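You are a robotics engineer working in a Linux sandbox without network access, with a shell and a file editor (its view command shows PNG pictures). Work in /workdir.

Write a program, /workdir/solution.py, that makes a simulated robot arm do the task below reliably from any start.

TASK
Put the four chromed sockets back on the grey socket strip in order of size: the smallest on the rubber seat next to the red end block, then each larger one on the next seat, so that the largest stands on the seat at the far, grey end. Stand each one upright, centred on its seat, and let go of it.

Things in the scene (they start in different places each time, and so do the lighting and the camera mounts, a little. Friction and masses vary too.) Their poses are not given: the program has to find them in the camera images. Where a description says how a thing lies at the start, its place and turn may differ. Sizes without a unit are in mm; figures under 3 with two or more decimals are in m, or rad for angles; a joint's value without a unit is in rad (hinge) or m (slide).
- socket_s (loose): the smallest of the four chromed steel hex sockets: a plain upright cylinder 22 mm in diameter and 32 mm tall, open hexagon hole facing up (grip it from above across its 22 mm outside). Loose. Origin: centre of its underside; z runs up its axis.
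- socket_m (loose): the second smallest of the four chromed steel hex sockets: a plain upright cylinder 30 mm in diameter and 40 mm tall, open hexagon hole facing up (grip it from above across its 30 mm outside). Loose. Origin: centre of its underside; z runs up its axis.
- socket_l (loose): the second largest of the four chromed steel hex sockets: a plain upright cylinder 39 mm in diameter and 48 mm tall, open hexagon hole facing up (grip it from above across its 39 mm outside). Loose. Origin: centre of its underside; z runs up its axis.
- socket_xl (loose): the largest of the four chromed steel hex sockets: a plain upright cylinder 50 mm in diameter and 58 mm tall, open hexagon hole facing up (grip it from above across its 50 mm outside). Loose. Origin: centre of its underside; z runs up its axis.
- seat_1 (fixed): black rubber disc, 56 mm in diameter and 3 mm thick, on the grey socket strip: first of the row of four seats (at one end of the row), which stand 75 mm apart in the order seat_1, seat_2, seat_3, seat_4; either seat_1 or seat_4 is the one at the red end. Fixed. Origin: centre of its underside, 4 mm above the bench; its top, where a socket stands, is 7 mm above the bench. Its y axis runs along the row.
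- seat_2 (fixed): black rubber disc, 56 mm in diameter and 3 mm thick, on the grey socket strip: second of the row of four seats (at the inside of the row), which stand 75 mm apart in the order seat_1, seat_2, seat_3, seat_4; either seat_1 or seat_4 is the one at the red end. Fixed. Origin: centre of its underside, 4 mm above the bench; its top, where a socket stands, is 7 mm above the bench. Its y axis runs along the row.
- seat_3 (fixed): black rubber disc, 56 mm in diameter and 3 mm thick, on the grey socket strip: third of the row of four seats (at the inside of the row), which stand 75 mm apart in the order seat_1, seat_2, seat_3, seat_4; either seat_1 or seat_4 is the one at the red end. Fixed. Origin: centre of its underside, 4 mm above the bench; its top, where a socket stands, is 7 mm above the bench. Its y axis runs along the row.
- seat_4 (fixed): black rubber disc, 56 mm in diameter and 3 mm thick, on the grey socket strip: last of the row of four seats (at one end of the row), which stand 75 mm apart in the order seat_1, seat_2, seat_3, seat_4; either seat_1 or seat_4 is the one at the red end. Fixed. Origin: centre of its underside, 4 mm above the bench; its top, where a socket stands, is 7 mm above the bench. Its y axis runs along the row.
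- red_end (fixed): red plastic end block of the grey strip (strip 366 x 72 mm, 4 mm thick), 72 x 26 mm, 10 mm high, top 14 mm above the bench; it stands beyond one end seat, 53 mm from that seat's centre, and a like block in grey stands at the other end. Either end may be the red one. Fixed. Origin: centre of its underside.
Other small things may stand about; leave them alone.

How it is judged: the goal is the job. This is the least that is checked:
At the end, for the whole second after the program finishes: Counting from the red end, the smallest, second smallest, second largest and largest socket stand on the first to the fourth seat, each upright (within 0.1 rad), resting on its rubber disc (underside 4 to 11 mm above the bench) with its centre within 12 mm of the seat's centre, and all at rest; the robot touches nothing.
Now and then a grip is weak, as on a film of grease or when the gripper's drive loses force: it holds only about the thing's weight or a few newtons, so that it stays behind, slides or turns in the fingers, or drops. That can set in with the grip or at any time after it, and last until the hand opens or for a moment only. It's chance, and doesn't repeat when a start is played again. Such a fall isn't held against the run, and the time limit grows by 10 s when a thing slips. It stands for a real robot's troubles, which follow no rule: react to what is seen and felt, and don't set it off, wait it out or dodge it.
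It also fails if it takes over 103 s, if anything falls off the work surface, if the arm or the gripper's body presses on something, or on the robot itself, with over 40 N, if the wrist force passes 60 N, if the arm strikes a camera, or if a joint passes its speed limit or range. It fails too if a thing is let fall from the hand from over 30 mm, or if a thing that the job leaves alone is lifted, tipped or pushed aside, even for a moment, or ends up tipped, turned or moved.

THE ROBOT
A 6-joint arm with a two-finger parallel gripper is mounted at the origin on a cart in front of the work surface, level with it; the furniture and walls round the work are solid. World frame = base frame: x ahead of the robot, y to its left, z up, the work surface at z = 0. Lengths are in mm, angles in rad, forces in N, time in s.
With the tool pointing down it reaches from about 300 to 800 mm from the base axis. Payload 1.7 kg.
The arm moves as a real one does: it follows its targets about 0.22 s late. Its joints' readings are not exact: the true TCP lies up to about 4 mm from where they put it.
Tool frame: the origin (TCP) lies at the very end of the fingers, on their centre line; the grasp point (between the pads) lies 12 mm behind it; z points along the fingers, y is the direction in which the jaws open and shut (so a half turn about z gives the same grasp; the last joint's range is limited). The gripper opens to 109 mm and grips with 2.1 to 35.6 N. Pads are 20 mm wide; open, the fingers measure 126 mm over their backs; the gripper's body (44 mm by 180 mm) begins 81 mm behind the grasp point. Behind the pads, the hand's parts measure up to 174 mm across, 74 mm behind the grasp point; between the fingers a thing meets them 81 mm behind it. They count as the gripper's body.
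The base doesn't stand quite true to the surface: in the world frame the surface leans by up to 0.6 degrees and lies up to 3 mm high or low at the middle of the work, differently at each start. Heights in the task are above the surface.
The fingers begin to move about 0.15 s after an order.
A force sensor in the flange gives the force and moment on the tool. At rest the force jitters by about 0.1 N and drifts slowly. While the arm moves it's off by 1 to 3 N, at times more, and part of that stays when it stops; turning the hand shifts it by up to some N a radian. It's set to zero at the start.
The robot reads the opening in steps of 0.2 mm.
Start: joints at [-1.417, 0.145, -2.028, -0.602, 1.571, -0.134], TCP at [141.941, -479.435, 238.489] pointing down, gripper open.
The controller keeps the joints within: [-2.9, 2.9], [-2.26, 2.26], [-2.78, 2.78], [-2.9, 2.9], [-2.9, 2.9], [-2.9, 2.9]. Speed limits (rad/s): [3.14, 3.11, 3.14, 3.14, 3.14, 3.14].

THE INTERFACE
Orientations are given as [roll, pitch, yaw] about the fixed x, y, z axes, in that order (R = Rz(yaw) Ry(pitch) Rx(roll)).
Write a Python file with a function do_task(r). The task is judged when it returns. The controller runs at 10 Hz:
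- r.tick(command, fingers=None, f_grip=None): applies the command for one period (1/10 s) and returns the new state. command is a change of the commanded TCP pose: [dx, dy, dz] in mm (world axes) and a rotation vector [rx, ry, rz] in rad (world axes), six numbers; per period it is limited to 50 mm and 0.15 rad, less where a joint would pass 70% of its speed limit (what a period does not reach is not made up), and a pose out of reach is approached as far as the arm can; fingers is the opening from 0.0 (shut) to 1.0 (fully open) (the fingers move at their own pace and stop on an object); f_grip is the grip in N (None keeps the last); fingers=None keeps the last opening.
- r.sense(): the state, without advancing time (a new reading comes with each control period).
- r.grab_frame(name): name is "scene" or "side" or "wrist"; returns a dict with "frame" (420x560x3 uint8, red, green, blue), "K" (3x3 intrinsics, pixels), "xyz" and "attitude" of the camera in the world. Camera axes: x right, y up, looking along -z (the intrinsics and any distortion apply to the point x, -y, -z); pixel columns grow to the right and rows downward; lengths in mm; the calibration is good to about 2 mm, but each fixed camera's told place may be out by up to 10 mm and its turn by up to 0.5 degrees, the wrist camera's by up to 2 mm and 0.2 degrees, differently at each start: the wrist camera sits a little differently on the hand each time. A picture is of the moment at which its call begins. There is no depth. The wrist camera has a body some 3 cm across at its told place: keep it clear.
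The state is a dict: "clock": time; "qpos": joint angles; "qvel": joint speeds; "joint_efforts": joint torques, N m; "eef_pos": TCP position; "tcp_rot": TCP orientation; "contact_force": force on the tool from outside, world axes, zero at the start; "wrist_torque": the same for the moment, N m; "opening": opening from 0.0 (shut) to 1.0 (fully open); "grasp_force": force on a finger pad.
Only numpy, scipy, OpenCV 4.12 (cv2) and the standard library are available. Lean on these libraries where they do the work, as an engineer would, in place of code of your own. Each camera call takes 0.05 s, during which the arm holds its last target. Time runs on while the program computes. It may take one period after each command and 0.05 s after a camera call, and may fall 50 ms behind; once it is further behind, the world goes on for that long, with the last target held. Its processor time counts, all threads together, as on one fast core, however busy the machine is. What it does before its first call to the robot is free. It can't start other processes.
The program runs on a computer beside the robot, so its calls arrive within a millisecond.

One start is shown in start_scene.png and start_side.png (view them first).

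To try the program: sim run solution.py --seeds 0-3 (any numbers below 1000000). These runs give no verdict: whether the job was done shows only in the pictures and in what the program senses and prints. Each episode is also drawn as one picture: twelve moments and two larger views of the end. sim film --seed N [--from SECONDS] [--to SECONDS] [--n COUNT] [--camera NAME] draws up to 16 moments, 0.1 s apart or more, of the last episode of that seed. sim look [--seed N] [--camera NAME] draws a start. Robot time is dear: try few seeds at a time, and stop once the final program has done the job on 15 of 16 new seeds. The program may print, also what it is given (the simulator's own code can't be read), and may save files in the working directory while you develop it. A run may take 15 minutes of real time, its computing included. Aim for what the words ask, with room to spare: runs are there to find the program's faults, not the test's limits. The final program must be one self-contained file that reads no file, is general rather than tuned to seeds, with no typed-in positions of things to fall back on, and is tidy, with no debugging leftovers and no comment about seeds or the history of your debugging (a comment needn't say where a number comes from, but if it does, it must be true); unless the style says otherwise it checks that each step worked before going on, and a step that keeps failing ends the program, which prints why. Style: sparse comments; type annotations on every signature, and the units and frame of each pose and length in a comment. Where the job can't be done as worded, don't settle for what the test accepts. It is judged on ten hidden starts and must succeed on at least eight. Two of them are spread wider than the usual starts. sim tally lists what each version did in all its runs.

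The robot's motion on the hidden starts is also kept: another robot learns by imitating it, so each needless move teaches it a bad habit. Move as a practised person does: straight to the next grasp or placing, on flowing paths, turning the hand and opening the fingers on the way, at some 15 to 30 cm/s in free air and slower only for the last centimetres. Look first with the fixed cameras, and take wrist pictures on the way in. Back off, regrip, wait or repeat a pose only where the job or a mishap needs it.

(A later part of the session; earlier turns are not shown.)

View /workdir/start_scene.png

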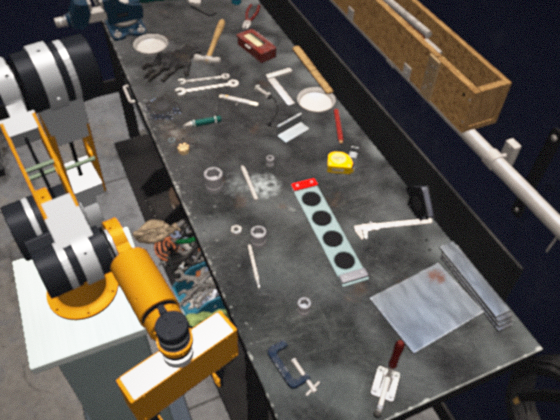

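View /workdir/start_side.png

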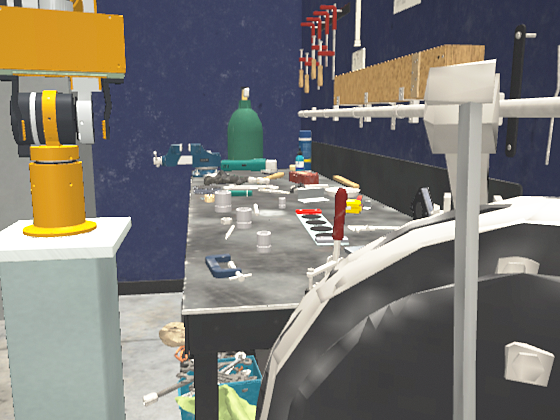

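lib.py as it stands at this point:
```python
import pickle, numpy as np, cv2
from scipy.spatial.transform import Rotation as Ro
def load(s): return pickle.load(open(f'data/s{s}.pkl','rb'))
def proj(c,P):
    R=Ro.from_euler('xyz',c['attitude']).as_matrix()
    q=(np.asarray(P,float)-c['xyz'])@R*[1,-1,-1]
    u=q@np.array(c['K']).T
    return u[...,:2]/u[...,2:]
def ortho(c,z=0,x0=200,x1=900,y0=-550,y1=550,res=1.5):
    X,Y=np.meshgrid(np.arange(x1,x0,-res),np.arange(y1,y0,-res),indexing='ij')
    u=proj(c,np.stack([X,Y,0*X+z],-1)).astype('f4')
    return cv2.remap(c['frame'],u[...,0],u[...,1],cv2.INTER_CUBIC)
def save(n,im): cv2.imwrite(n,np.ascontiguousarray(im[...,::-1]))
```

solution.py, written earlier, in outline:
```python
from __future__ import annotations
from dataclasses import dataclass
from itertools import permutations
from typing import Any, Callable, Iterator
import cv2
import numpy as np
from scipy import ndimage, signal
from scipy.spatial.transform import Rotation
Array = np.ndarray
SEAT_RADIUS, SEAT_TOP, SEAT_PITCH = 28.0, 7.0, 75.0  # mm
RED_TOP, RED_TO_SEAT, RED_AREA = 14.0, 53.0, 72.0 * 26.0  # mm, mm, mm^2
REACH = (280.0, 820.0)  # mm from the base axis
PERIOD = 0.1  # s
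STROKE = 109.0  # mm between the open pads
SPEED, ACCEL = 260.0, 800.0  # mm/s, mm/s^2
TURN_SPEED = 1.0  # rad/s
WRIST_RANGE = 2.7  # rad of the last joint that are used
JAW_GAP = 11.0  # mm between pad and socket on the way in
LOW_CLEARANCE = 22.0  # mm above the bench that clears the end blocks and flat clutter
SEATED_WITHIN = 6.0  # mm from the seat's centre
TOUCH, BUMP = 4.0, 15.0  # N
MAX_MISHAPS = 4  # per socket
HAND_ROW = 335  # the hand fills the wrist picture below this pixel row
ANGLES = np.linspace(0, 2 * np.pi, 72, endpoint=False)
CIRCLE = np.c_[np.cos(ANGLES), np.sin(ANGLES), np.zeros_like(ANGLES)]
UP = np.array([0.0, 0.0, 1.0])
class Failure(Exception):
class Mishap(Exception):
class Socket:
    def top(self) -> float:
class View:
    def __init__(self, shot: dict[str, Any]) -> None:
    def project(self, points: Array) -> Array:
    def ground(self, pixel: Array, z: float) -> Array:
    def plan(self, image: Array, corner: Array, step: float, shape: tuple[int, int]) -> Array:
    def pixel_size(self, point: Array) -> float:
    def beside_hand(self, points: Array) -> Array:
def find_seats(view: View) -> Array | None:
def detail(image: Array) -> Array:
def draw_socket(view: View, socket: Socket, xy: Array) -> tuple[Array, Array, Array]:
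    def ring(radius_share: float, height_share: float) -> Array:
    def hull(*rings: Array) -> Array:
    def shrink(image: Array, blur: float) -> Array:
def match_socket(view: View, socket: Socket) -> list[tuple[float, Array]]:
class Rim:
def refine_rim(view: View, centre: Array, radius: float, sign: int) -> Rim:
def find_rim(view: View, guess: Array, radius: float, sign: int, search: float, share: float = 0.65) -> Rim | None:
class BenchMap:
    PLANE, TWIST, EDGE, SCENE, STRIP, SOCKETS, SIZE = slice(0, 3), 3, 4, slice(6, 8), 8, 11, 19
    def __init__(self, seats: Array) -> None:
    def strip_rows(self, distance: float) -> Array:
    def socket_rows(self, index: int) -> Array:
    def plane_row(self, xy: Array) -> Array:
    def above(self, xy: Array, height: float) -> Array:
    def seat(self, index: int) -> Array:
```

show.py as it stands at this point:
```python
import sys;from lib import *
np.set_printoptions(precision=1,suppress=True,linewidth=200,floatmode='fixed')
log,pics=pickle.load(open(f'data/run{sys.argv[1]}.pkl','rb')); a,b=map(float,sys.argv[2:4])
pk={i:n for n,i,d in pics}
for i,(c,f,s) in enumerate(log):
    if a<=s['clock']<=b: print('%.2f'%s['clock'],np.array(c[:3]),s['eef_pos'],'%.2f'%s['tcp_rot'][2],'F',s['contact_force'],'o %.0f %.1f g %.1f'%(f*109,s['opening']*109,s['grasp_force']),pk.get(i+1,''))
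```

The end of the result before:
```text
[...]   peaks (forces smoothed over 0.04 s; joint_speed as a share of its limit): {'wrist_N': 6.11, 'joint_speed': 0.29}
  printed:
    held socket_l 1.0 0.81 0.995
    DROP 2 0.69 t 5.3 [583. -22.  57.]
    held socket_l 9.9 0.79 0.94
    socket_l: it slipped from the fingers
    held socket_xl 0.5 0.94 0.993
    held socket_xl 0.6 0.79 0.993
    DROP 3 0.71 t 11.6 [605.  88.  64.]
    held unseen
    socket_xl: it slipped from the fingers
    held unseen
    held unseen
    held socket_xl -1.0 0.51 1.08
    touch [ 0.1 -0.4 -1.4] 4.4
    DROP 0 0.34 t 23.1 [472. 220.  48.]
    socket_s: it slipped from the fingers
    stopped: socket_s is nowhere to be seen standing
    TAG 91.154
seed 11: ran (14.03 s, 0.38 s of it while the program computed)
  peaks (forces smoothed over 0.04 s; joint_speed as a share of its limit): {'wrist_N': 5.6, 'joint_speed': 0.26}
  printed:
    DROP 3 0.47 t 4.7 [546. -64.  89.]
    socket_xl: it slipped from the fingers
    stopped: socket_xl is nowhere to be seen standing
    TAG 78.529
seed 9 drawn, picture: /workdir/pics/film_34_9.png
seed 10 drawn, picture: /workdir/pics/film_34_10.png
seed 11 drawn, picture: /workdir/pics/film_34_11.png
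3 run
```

```bash
cd /workdir; cat > pics.py <<'E'
import sys;from lib import *
log,pics=pickle.load(open(f'data/run{sys.argv[1]}.pkl','rb')); a,b=map(float,sys.argv[2:4]); n=int(sys.argv[4]) if len(sys.argv)>4 else 6
ims=[]
for nm,i,d in pics:
    t=log[i-1][2]['clock'] if i else 0
    if a<=t<=b:
        im=d['frame'].copy(); cv2.putText(im,'%s %.1f'%(sys.argv[1],t),(5,410),0,.7,(255,255,0),2); ims.append(im)
if len(ims)>n: ims=[ims[int(i)] for i in np.linspace(0,len(ims)-1,n).round()]
while len(ims)%3: ims.append(ims[0]*0)
save(sys.argv[5] if len(sys.argv)>5 else 'o0.png',np.vstack([np.hstack(ims[i:i+3]) for i in range(0,len(ims),3)]))
E
python3 pics.py 9 5.4 13.5 9 o0.png; python3 pics.py 10 11.9 28 12 o1.png; python3 pics.py 11 4.9 14 6 o2.png
```

View /workdir/o0.png

View /workdir/o1.png

View /workdir/o2.png

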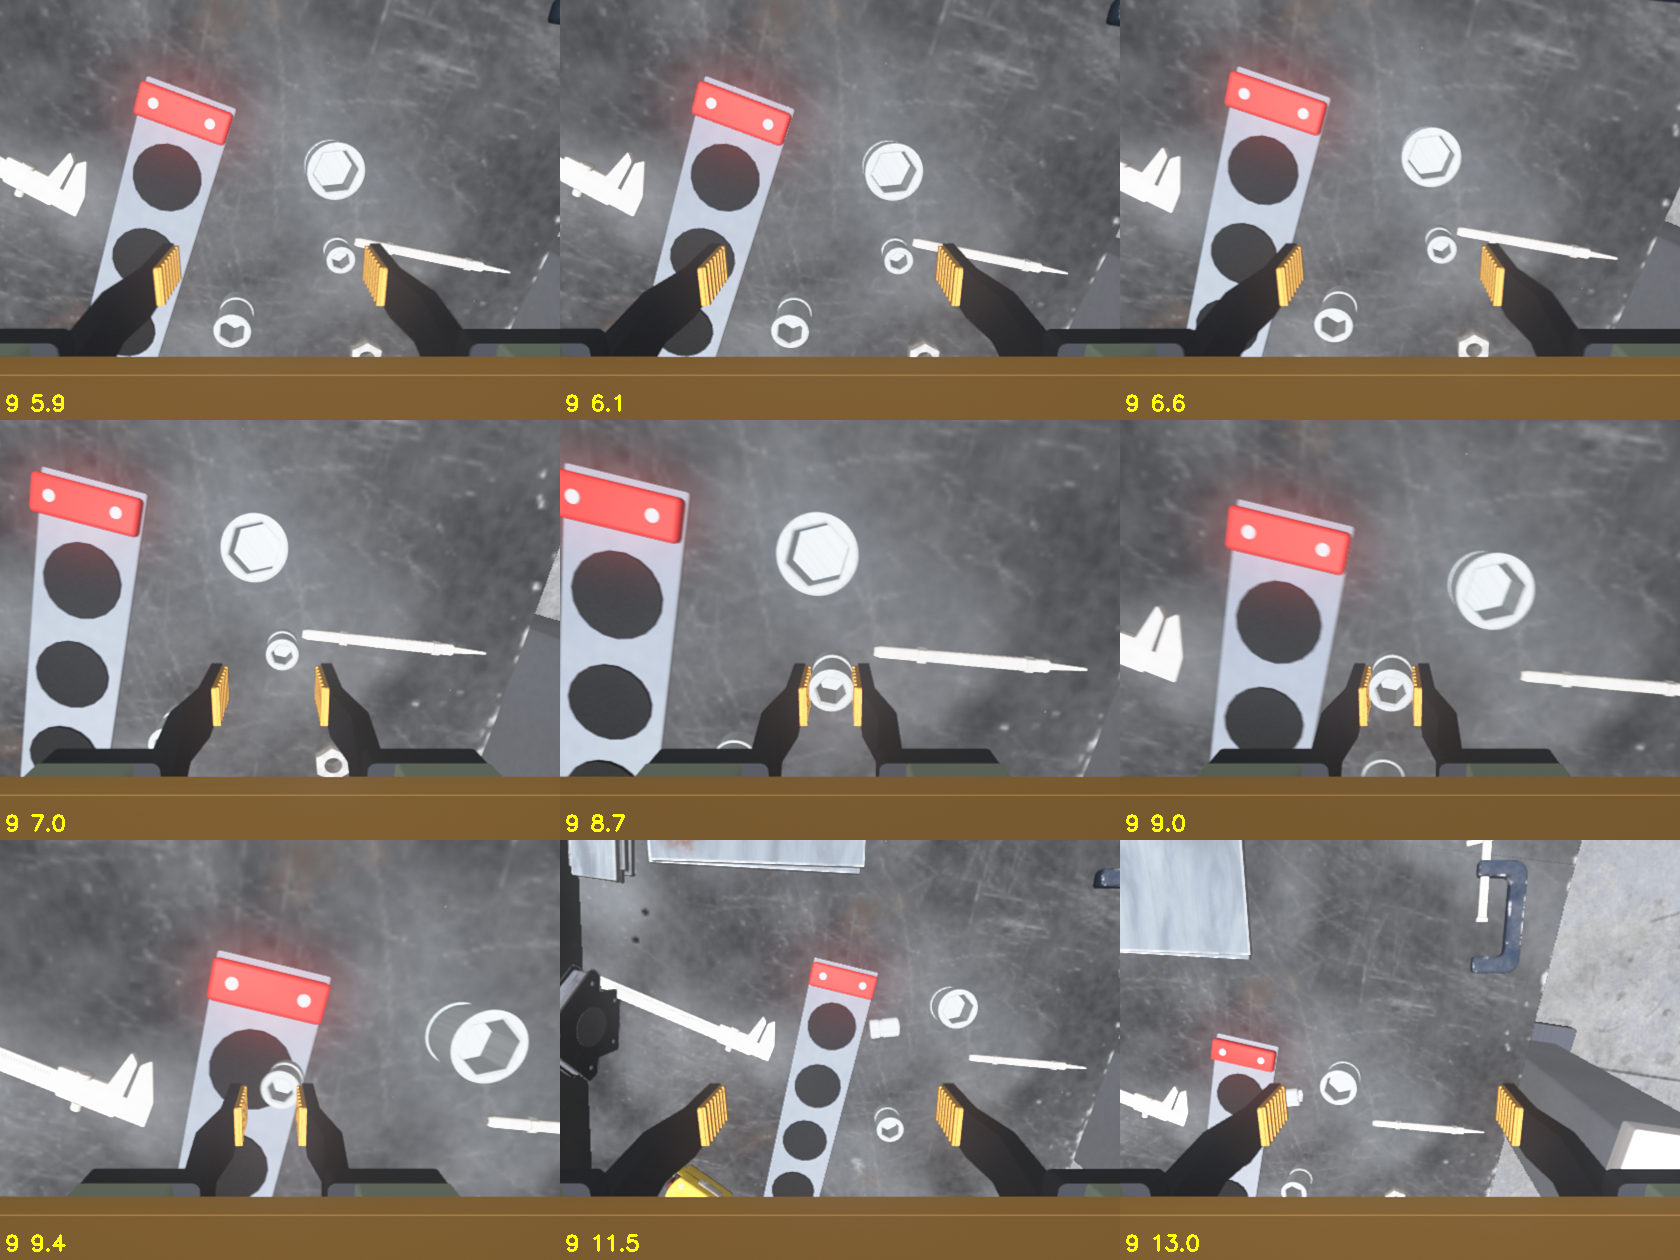

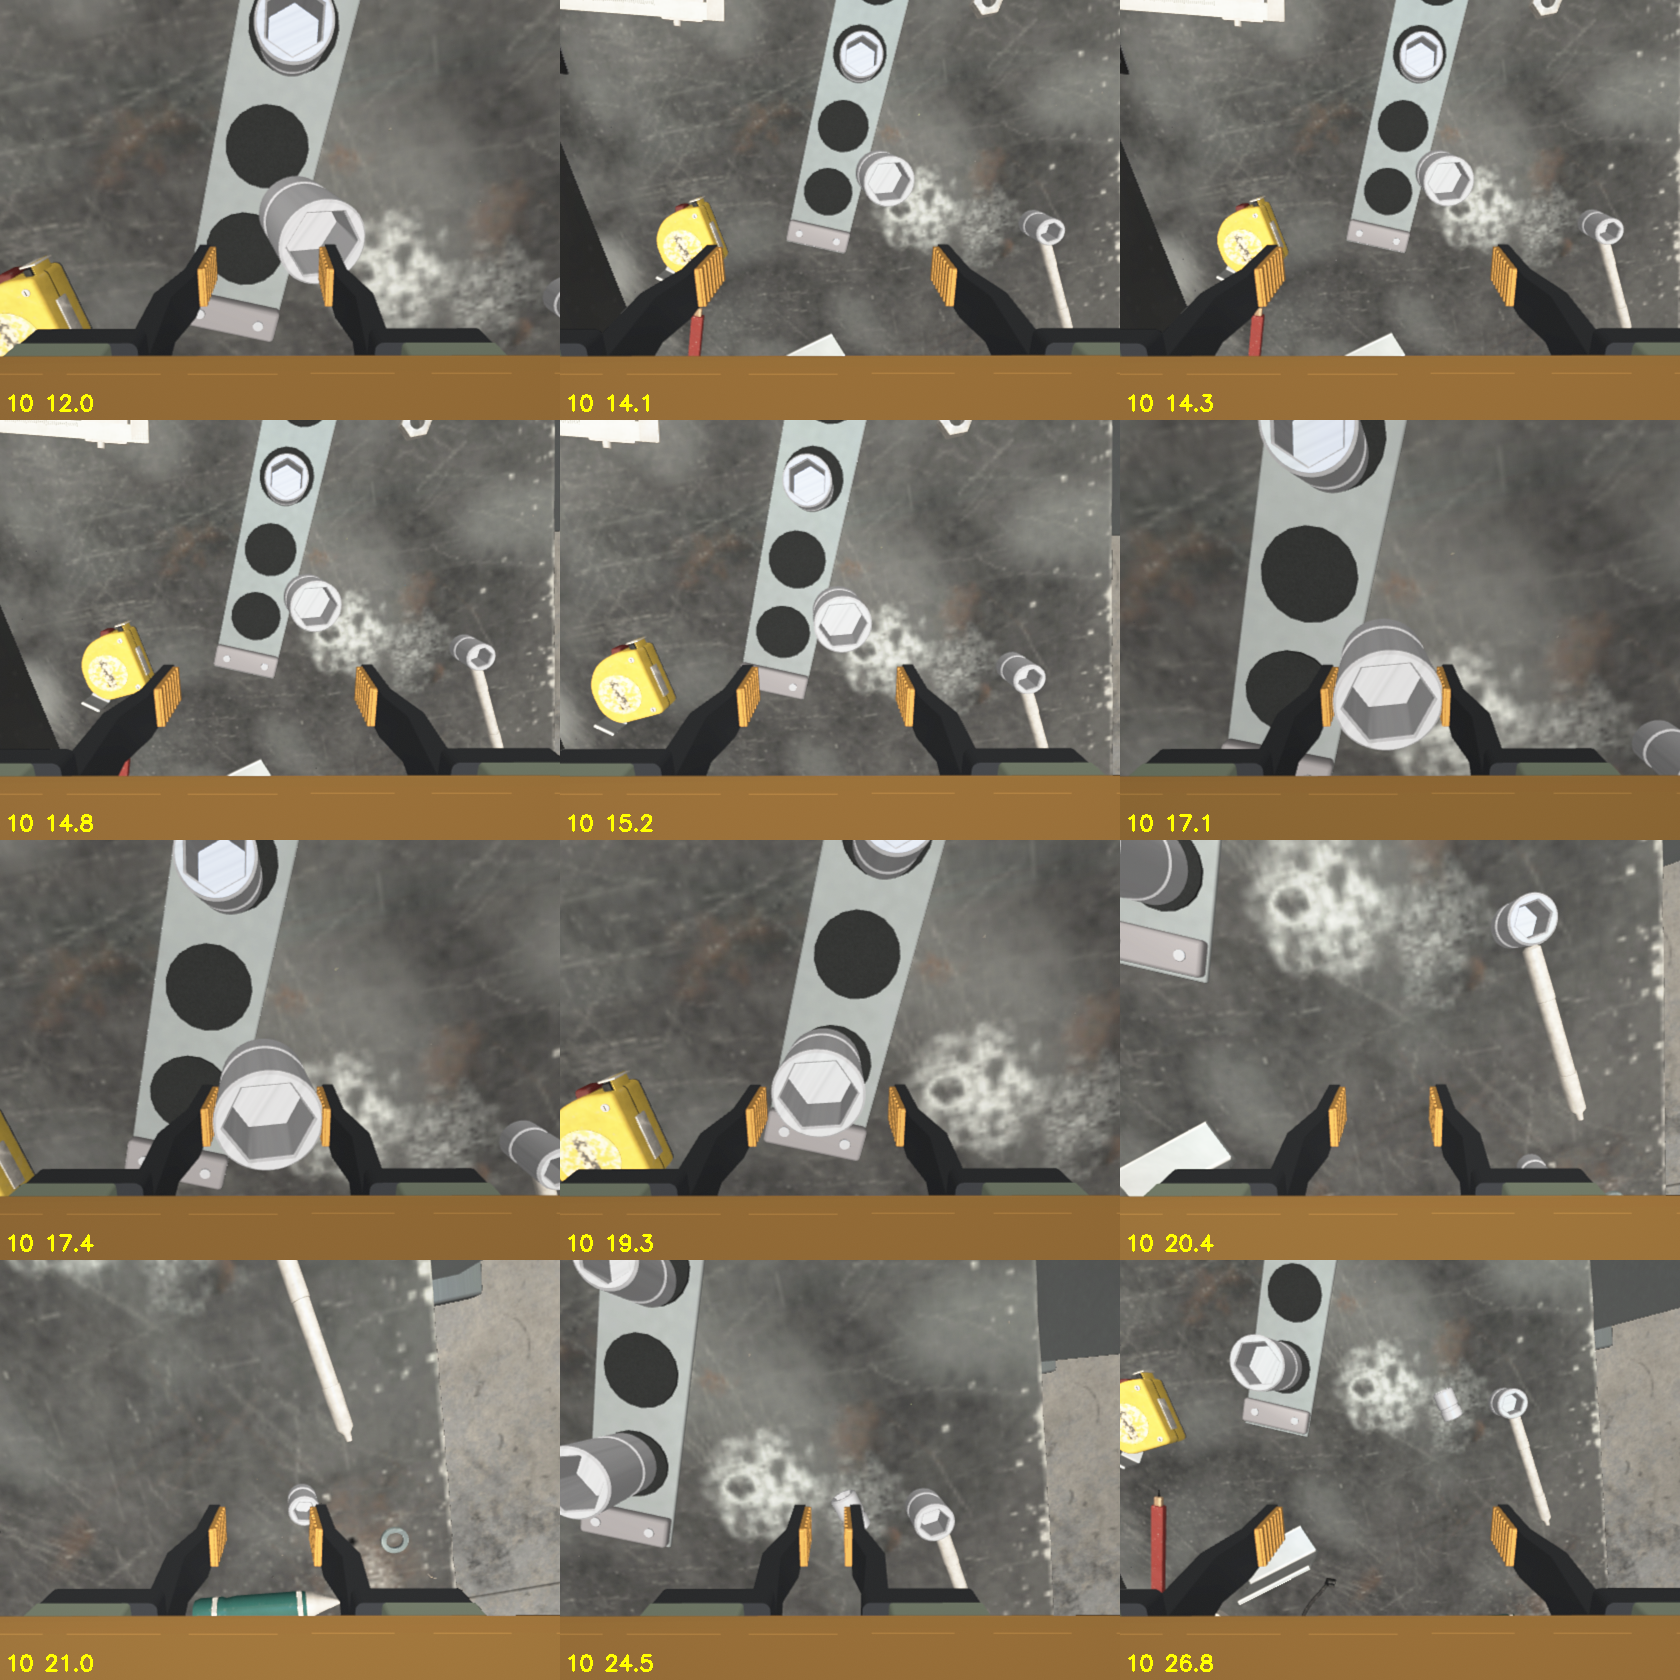

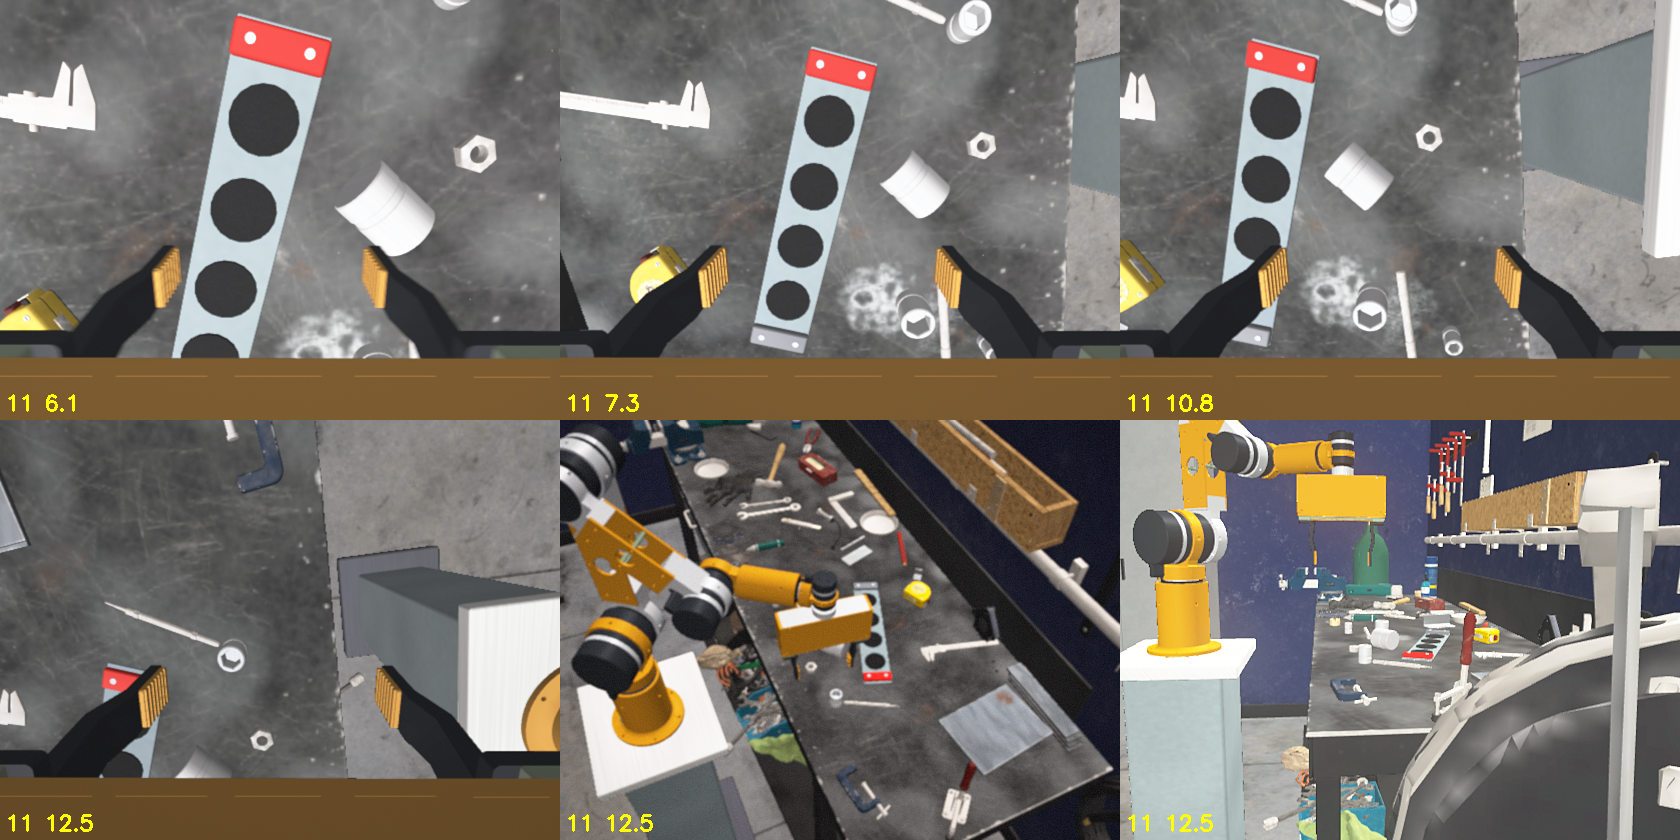

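```bash
cd /workdir; cat > lie.py <<'E'
from solution import *
from scipy import optimize
def lying_score(view, socket, floor, pose):
    along=np.array([np.cos(pose[2]),np.sin(pose[2]),0]); across=np.cross(UP,along)
    half=socket.height/2
    u,v=np.meshgrid(np.r_[-half-3,-half-1.5,np.linspace(1.5-half,half-1.5,8),half+1.5,half+3],np.linspace(-1.25,1.25,15))
    rise=np.sqrt(np.maximum(1-v**2,0))
    points=np.r_[pose[:2],floor+socket.radius]+u[...,None]*along+socket.radius*(v[...,None]*across+rise[...,None]*UP)
    seen=cv2.remap(view.soft,view.project(points).astype(np.float32),None,cv2.INTER_LINEAR)
    return float(np.corrcoef(seen.ravel(),(rise*(abs(u)<half)).ravel())[0,1])
def find_lying(view,socket,guess,search):
    view.soft=cv2.GaussianBlur(view.rgb.min(2),(0,0),1)
    step=socket.radius/6; half=13; reach=int(search/step)+half
    corner=np.r_[guess-reach*step,1.6*socket.radius]
    patch=view.plan(view.soft,corner,step,(2*reach+1,)*2)
    x,y=np.mgrid[-half:half+1,-half:half+1]*step
    turns=np.linspace(0,np.pi,12,endpoint=False); maps=[]
    for t in turns:
        u,v=x*np.cos(t)+y*np.sin(t),(y*np.cos(t)-x*np.sin(t))/socket.radius
        T=np.sqrt(np.maximum(1-v**2,0))*(abs(u)<socket.height/2)
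        maps.append(cv2.matchTemplate(patch,T.astype(np.float32),cv2.TM_CCOEFF_NORMED,mask=((abs(u)<socket.height/2+2*step)&(abs(v)<1.3)).astype('f4')))
    maps=np.nan_to_num(maps,posinf=0,neginf=0); best=maps.max(0); out=[]
    for _ in range(6):
        _,sc,_,(c,r)=cv2.minMaxLoc(best); cv2.circle(best,(c,r),6,0,-1)
        p=np.r_[corner[:2]+(np.array([r,c])+half)*step,turns[maps[:,r,c].argmax()]]
        if not view.beside_hand(np.r_[p[:2],socket.radius]): continue
        f=optimize.minimize(lambda q:-lying_score(view,socket,0,q),p,method='Nelder-Mead',options=dict(initial_simplex=p+np.r_[np.zeros((1,3)),np.diag([3,3,.2])],xatol=.02,fatol=1e-3))
        out.append((-f.fun,sc,f.x))
    return sorted(out,key=lambda a:-a[0])
if __name__=='__main__':
    import pickle,time
    np.set_printoptions(precision=2,suppress=True)
    SS=[Socket(0, "socket_s", 11.0, 32.0, 17.0, 12.0), Socket(1, "socket_m", 15.0, 40.0, 19.0, 12.0),Socket(2, "socket_l", 19.5, 48.0, 24.0, 14.0), Socket(3, "socket_xl", 25.0, 58.0, 32.0, 17.0)]
    for sd,t0,k in ((9,9.8,0),(10,24,0),(11,5.5,3)):
        log,pics=pickle.load(open(f'data/run{sd}.pkl','rb'))
        for n,i,d in pics:
            if n=='wrist' and log[i-1][2]['clock']>t0:
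                v=View(d); g=v.ground(np.array([280,170]),0)[:2]
                for kk in [k]+[j for j in range(4) if j!=k]:
                    t=time.time();o=find_lying(v,SS[kk],g,.7*v.eye[2])
                    print(sd,'%.1f'%log[i-1][2]['clock'],kk,'*' if kk==k else ' ',' | '.join('%.2f %.2f %s'%a for a in o[:2]),'%.2f'%(time.time()-t))
    Q=[];P=[]
    for sd in range(9):
        for c,f,s in pickle.load(open(f'data/run{sd}.pkl','rb'))[0]: Q.append(s['qpos']);P.append(s['eef_pos'])
    Q=np.array(Q);P=np.array(P); a=Q[:,1];b=a-Q[:,2]; r=np.hypot(P[:,0],P[:,1])
    print(np.linalg.lstsq(np.c_[np.sin(a),np.cos(a),np.sin(b),np.cos(b),a*0+1],np.c_[r,P[:,2]],rcond=None)[0].T,Q.min(0),Q.max(0))
E
python3 lie.py; python3 pics.py 8 5 9 6
```

View /workdir/o0.png

```text
9 10.3 0 * 0.97 0.94 [ 584.17 -146.6     0.26] | 0.75 0.80 [676.74 -45.85   1.57] 0.17
9 10.3 1   0.80 0.81 [627.56 -36.31   1.94] | 0.70 0.76 [ 583.88 -149.09   -0.03] 0.13
9 10.3 2   0.69 0.68 [ 722.65 -114.96    0.04] | 0.67 0.71 [627.12 -40.88   1.91] 0.10
9 10.3 3   0.69 0.69 [ 689.5  -245.74    0.14] | 0.67 0.68 [ 724.58 -120.12    0.02] 0.10
9 11.5 0 * 0.97 0.96 [ 584.23 -146.85    0.26] | 0.68 0.75 [ 858.84 -136.45    2.85] 0.36
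9 11.5 1   0.74 0.72 [ 518.05 -182.11    1.55] | 0.72 0.77 [ 582.74 -148.99    0.02] 0.18
9 11.5 2   0.69 0.67 [ 694.44 -251.89    0.32] | 0.69 0.65 [ 522.03 -183.56    2.98] 0.14
9 11.5 3   0.70 0.70 [ 727.17 -116.13    0.04] | 0.68 0.69 [ 690.25 -249.56    0.18] 0.12
9 13.0 0 * 0.74 0.72 [ 572.64 -151.45    1.5 ] | 0.73 0.68 [ 662.22 -110.58    0.79] 0.31
9 13.0 1   0.70 0.71 [ 519.58 -178.24    2.85] | 0.62 0.69 [ 704.45 -118.81    1.55] 0.12
9 13.0 2   0.67 0.67 [ 677.02 -260.67    0.16] | 0.63 0.68 [ 701.46 -124.62    1.17] 0.12
9 13.0 3   0.66 0.69 [ 706.37 -124.24    0.01] | 0.65 0.69 [ 668.19 -257.49    0.07] 0.13
9 14.8 0 * 0.86 0.88 [ 585.86 -144.92    0.3 ] | 0.82 0.76 [561.23 -33.49   2.18] 0.33
9 14.8 1   0.77 0.74 [ 523.95 -182.12    0.19] | 0.69 0.66 [678.84 114.18   0.87] 0.16
9 14.8 2   0.65 0.73 [308.79  22.96   2.58] | 0.63 0.63 [562.33 -31.27   0.95] 0.15
9 14.8 3   0.69 0.68 [ 712.57 -102.52   -0.04] | 0.67 0.69 [388.87  37.99   2.08] 0.15
9 16.5 0 * 0.74 0.75 [559.25 285.92   1.15] | 0.71 0.69 [374.65 377.71   0.5 ] 0.33
9 16.5 1   0.75 0.78 [525.57 319.11   2.84] | 0.72 0.69 [679.25 308.05   2.02] 0.18
9 16.5 2   0.73 0.81 [680.46 309.14   0.39] | 0.71 0.72 [649.51 140.7   -0.1 ] 0.14
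9 16.5 3   0.72 0.76 [653.9  140.88   2.92] | 0.71 0.70 [681.28 303.17   0.33] 0.11
9 16.5 0 * 0.75 0.75 [559.4  285.94   1.15] | 0.70 0.69 [374.67 378.13   0.5 ] 0.34
9 16.5 1   0.75 0.78 [525.7  319.3    2.86] | 0.72 0.70 [679.47 308.12   2.03] 0.19
9 16.5 2   0.73 0.81 [680.66 309.07   0.38] | 0.68 0.79 [719.54 321.83   0.32] 0.14
9 16.5 3   0.72 0.76 [653.95 140.7    2.92] | 0.71 0.70 [681.24 303.31   0.33] 0.12
10 24.5 0 * 0.68 0.73 [650.71 170.75   2.77] 0.11
10 24.5 1   0.50 0.63 [647.29 164.21   2.76] 0.09
10 24.5 2   0.59 0.62 [420.69 191.4    1.99] | 0.56 0.59 [387.78  58.98   0.28] 0.11
10 24.5 3   0.58 0.64 [506.19 224.51   1.53] | 0.57 0.64 [371.88  61.67   0.18] 0.12
10 25.7 0 * 0.90 0.91 [480.79 183.95   1.78] | 0.81 0.75 [418.81 197.48   0.63] 0.31
10 25.7 1   0.79 0.80 [480.66 179.34   1.67] | 0.72 0.73 [679.95 308.21   2.04] 0.16
10 25.7 2   0.71 0.81 [678.77 307.66   0.26] | 0.64 0.67 [734.35 146.47   1.78] 0.14
10 25.7 3   0.69 0.76 [677.45 300.45   0.3 ] | 0.63 0.61 [309.23 133.8    0.07] 0.11
10 26.8 0 * 0.95 0.93 [481.5  183.17   1.83] | 0.80 0.72 [417.87 193.05   0.94] 0.31
10 26.8 1   0.74 0.77 [483.08 184.55   1.7 ] | 0.71 0.75 [680.54 311.2    1.99] 0.17
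10 26.8 2   0.77 0.75 [684.36 313.2    0.41] | 0.67 0.74 [638.48 275.39   1.84] 0.14
10 26.8 3   0.69 0.76 [633.91 274.89   1.94] | 0.63 0.69 [678.75 311.09   0.75] 0.12
10 28.6 0 * 0.87 0.72 [478.52 186.62   1.8 ] | 0.87 0.89 [478.43 186.59   1.8 ] 0.30
10 28.6 1   0.80 0.83 [477.02 176.06   1.66] | 0.60 0.66 [642.35  53.53   1.06] 0.14
10 28.6 2   0.62 0.71 [476.12 172.17   1.99] | 0.60 0.60 [464.78 -86.88   0.25] 0.14
10 28.6 3   0.58 0.61 [370.16  46.23   2.85] | 0.57 0.58 [472.09 158.68   1.51] 0.12
10 30.3 0 * 0.52 0.69 [ 266.33 -193.88    1.59] | 0.51 0.70 [ 266.24 -181.21    1.6 ] 0.31
10 30.3 1   0.70 0.76 [ 296.92 -224.86    1.58] | 0.70 0.72 [ 296.15 -180.7     1.58] 0.15
10 30.3 2   0.59 0.62 [ 299.68 -177.86    1.58] | 0.56 0.61 [ 299.76 -230.85    1.49] 0.14
10 30.3 3   0.57 0.60 [ 138.42 -147.79    1.66] | 0.55 0.61 [ 529.92 -219.75    1.45] 0.10
10 30.3 0 * 0.54 0.68 [ 217.72 -231.7     0.  ] | 0.51 0.68 [ 266.21 -184.39    1.6 ] 0.31
10 30.3 1   0.70 0.75 [ 296.92 -225.21    1.58] | 0.70 0.74 [ 296.18 -181.09    1.59] 0.15
10 30.3 2   0.59 0.63 [ 299.58 -178.33    1.58] | 0.55 0.61 [ 299.56 -231.01    1.55] 0.12
10 30.3 3   0.57 0.60 [ 138.49 -147.67    1.65] | 0.52 0.60 [136.06 -31.76   0.5 ] 0.10
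11 6.1 3 * 0.94 0.89 [498.41   2.9    2.3 ] | 0.70 0.65 [714.35 -98.12   0.18] 0.13
11 6.1 0   0.65 0.66 [552.96 -94.18   2.72] | 0.62 0.67 [ 751.64 -100.48    2.9 ] 0.14
11 6.1 1   0.71 0.66 [504.     0.51   0.71] | 0.67 0.66 [ 712.1  -102.83    1.4 ] 0.12
11 6.1 2   0.70 0.65 [500.2   -0.23   0.71] | 0.63 0.66 [715.93 -98.9    0.08] 0.12
11 7.3 3 * 0.97 0.91 [498.21   4.09   2.28] | 0.67 0.66 [720.22 -98.29   0.1 ] 0.11
11 7.3 0   0.67 0.78 [692.9  180.06   2.7 ] 0.26
11 7.3 1   0.77 0.73 [ 434.48 -146.16    0.68] | 0.69 0.67 [ 715.33 -103.      1.43] 0.12
11 7.3 2   0.70 0.74 [501.46   5.42   2.25] | 0.67 0.64 [484.47  17.99   0.74] 0.13
11 9.0 3 * 0.69 0.75 [630.71 275.22   1.95] | 0.66 0.67 [520.28 166.52   0.38] 0.11
11 9.0 0   0.84 0.79 [416.97 229.25   2.77] | 0.76 0.80 [673.24 312.87   1.45] 0.31
11 9.0 1   0.73 0.74 [668.46 308.84   1.44] | 0.72 0.67 [512.82 163.36   1.65] 0.17
11 9.0 2   0.67 0.73 [634.55 276.58   1.83] | 0.66 0.71 [513.88 166.65   0.5 ] 0.14
11 10.8 3 * 0.97 0.93 [497.34   6.41   2.3 ] | 0.68 0.68 [299.6   46.21   3.02] 0.14
11 10.8 0   0.73 0.76 [633.89 163.6    0.93] | 0.71 0.74 [ 432.82 -143.81    0.7 ] 0.31
11 10.8 1   0.74 0.70 [656.64  90.12   0.65] | 0.71 0.69 [488.73  21.54   0.81] 0.15
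11 10.8 2   0.74 0.78 [504.53   6.94   2.28] | 0.70 0.67 [487.46  14.73   0.81] 0.13
11 12.5 3 * 0.64 0.65 [ 294.46 -109.89    1.5 ] | 0.53 0.67 [ 574.22 -361.42    1.58] 0.14
11 12.5 0   0.77 0.71 [ 429.63 -144.68    2.41] | 0.58 0.69 [ 204.38 -130.29    1.59] 0.31
11 12.5 1   0.58 0.68 [550.28 -45.19   0.71] | 0.58 0.64 [ 581.08 -359.45    2.13] 0.16
11 12.5 2   0.58 0.59 [ 153.4  -148.58    1.55] | 0.53 0.67 [ 579.21 -358.25    1.51] 0.13
11 12.5 3 * 0.64 0.65 [ 294.27 -110.57    1.49] | 0.53 0.67 [ 573.99 -361.58    1.59] 0.14
11 12.5 0   0.76 0.70 [ 429.57 -144.73    2.42] | 0.57 0.67 [ 204.36 -130.32    1.57] 0.29
11 12.5 1   0.60 0.63 [466.17 -99.03   1.46] | 0.58 0.64 [ 581.24 -359.12    2.12] 0.16
11 12.5 2   0.58 0.59 [ 153.4  -148.49    1.55] | 0.53 0.64 [548.77 -37.29   2.13] 0.13
[[357.04  -2.5  287.42   2.71 215.89]
 [ -0.9  359.12  -0.74 292.33  49.71]] [-1.42  0.01 -2.48 -1.64  1.57 -0.13] [ 0.52  1.01 -1.4  -0.55  1.57  2.31]
```

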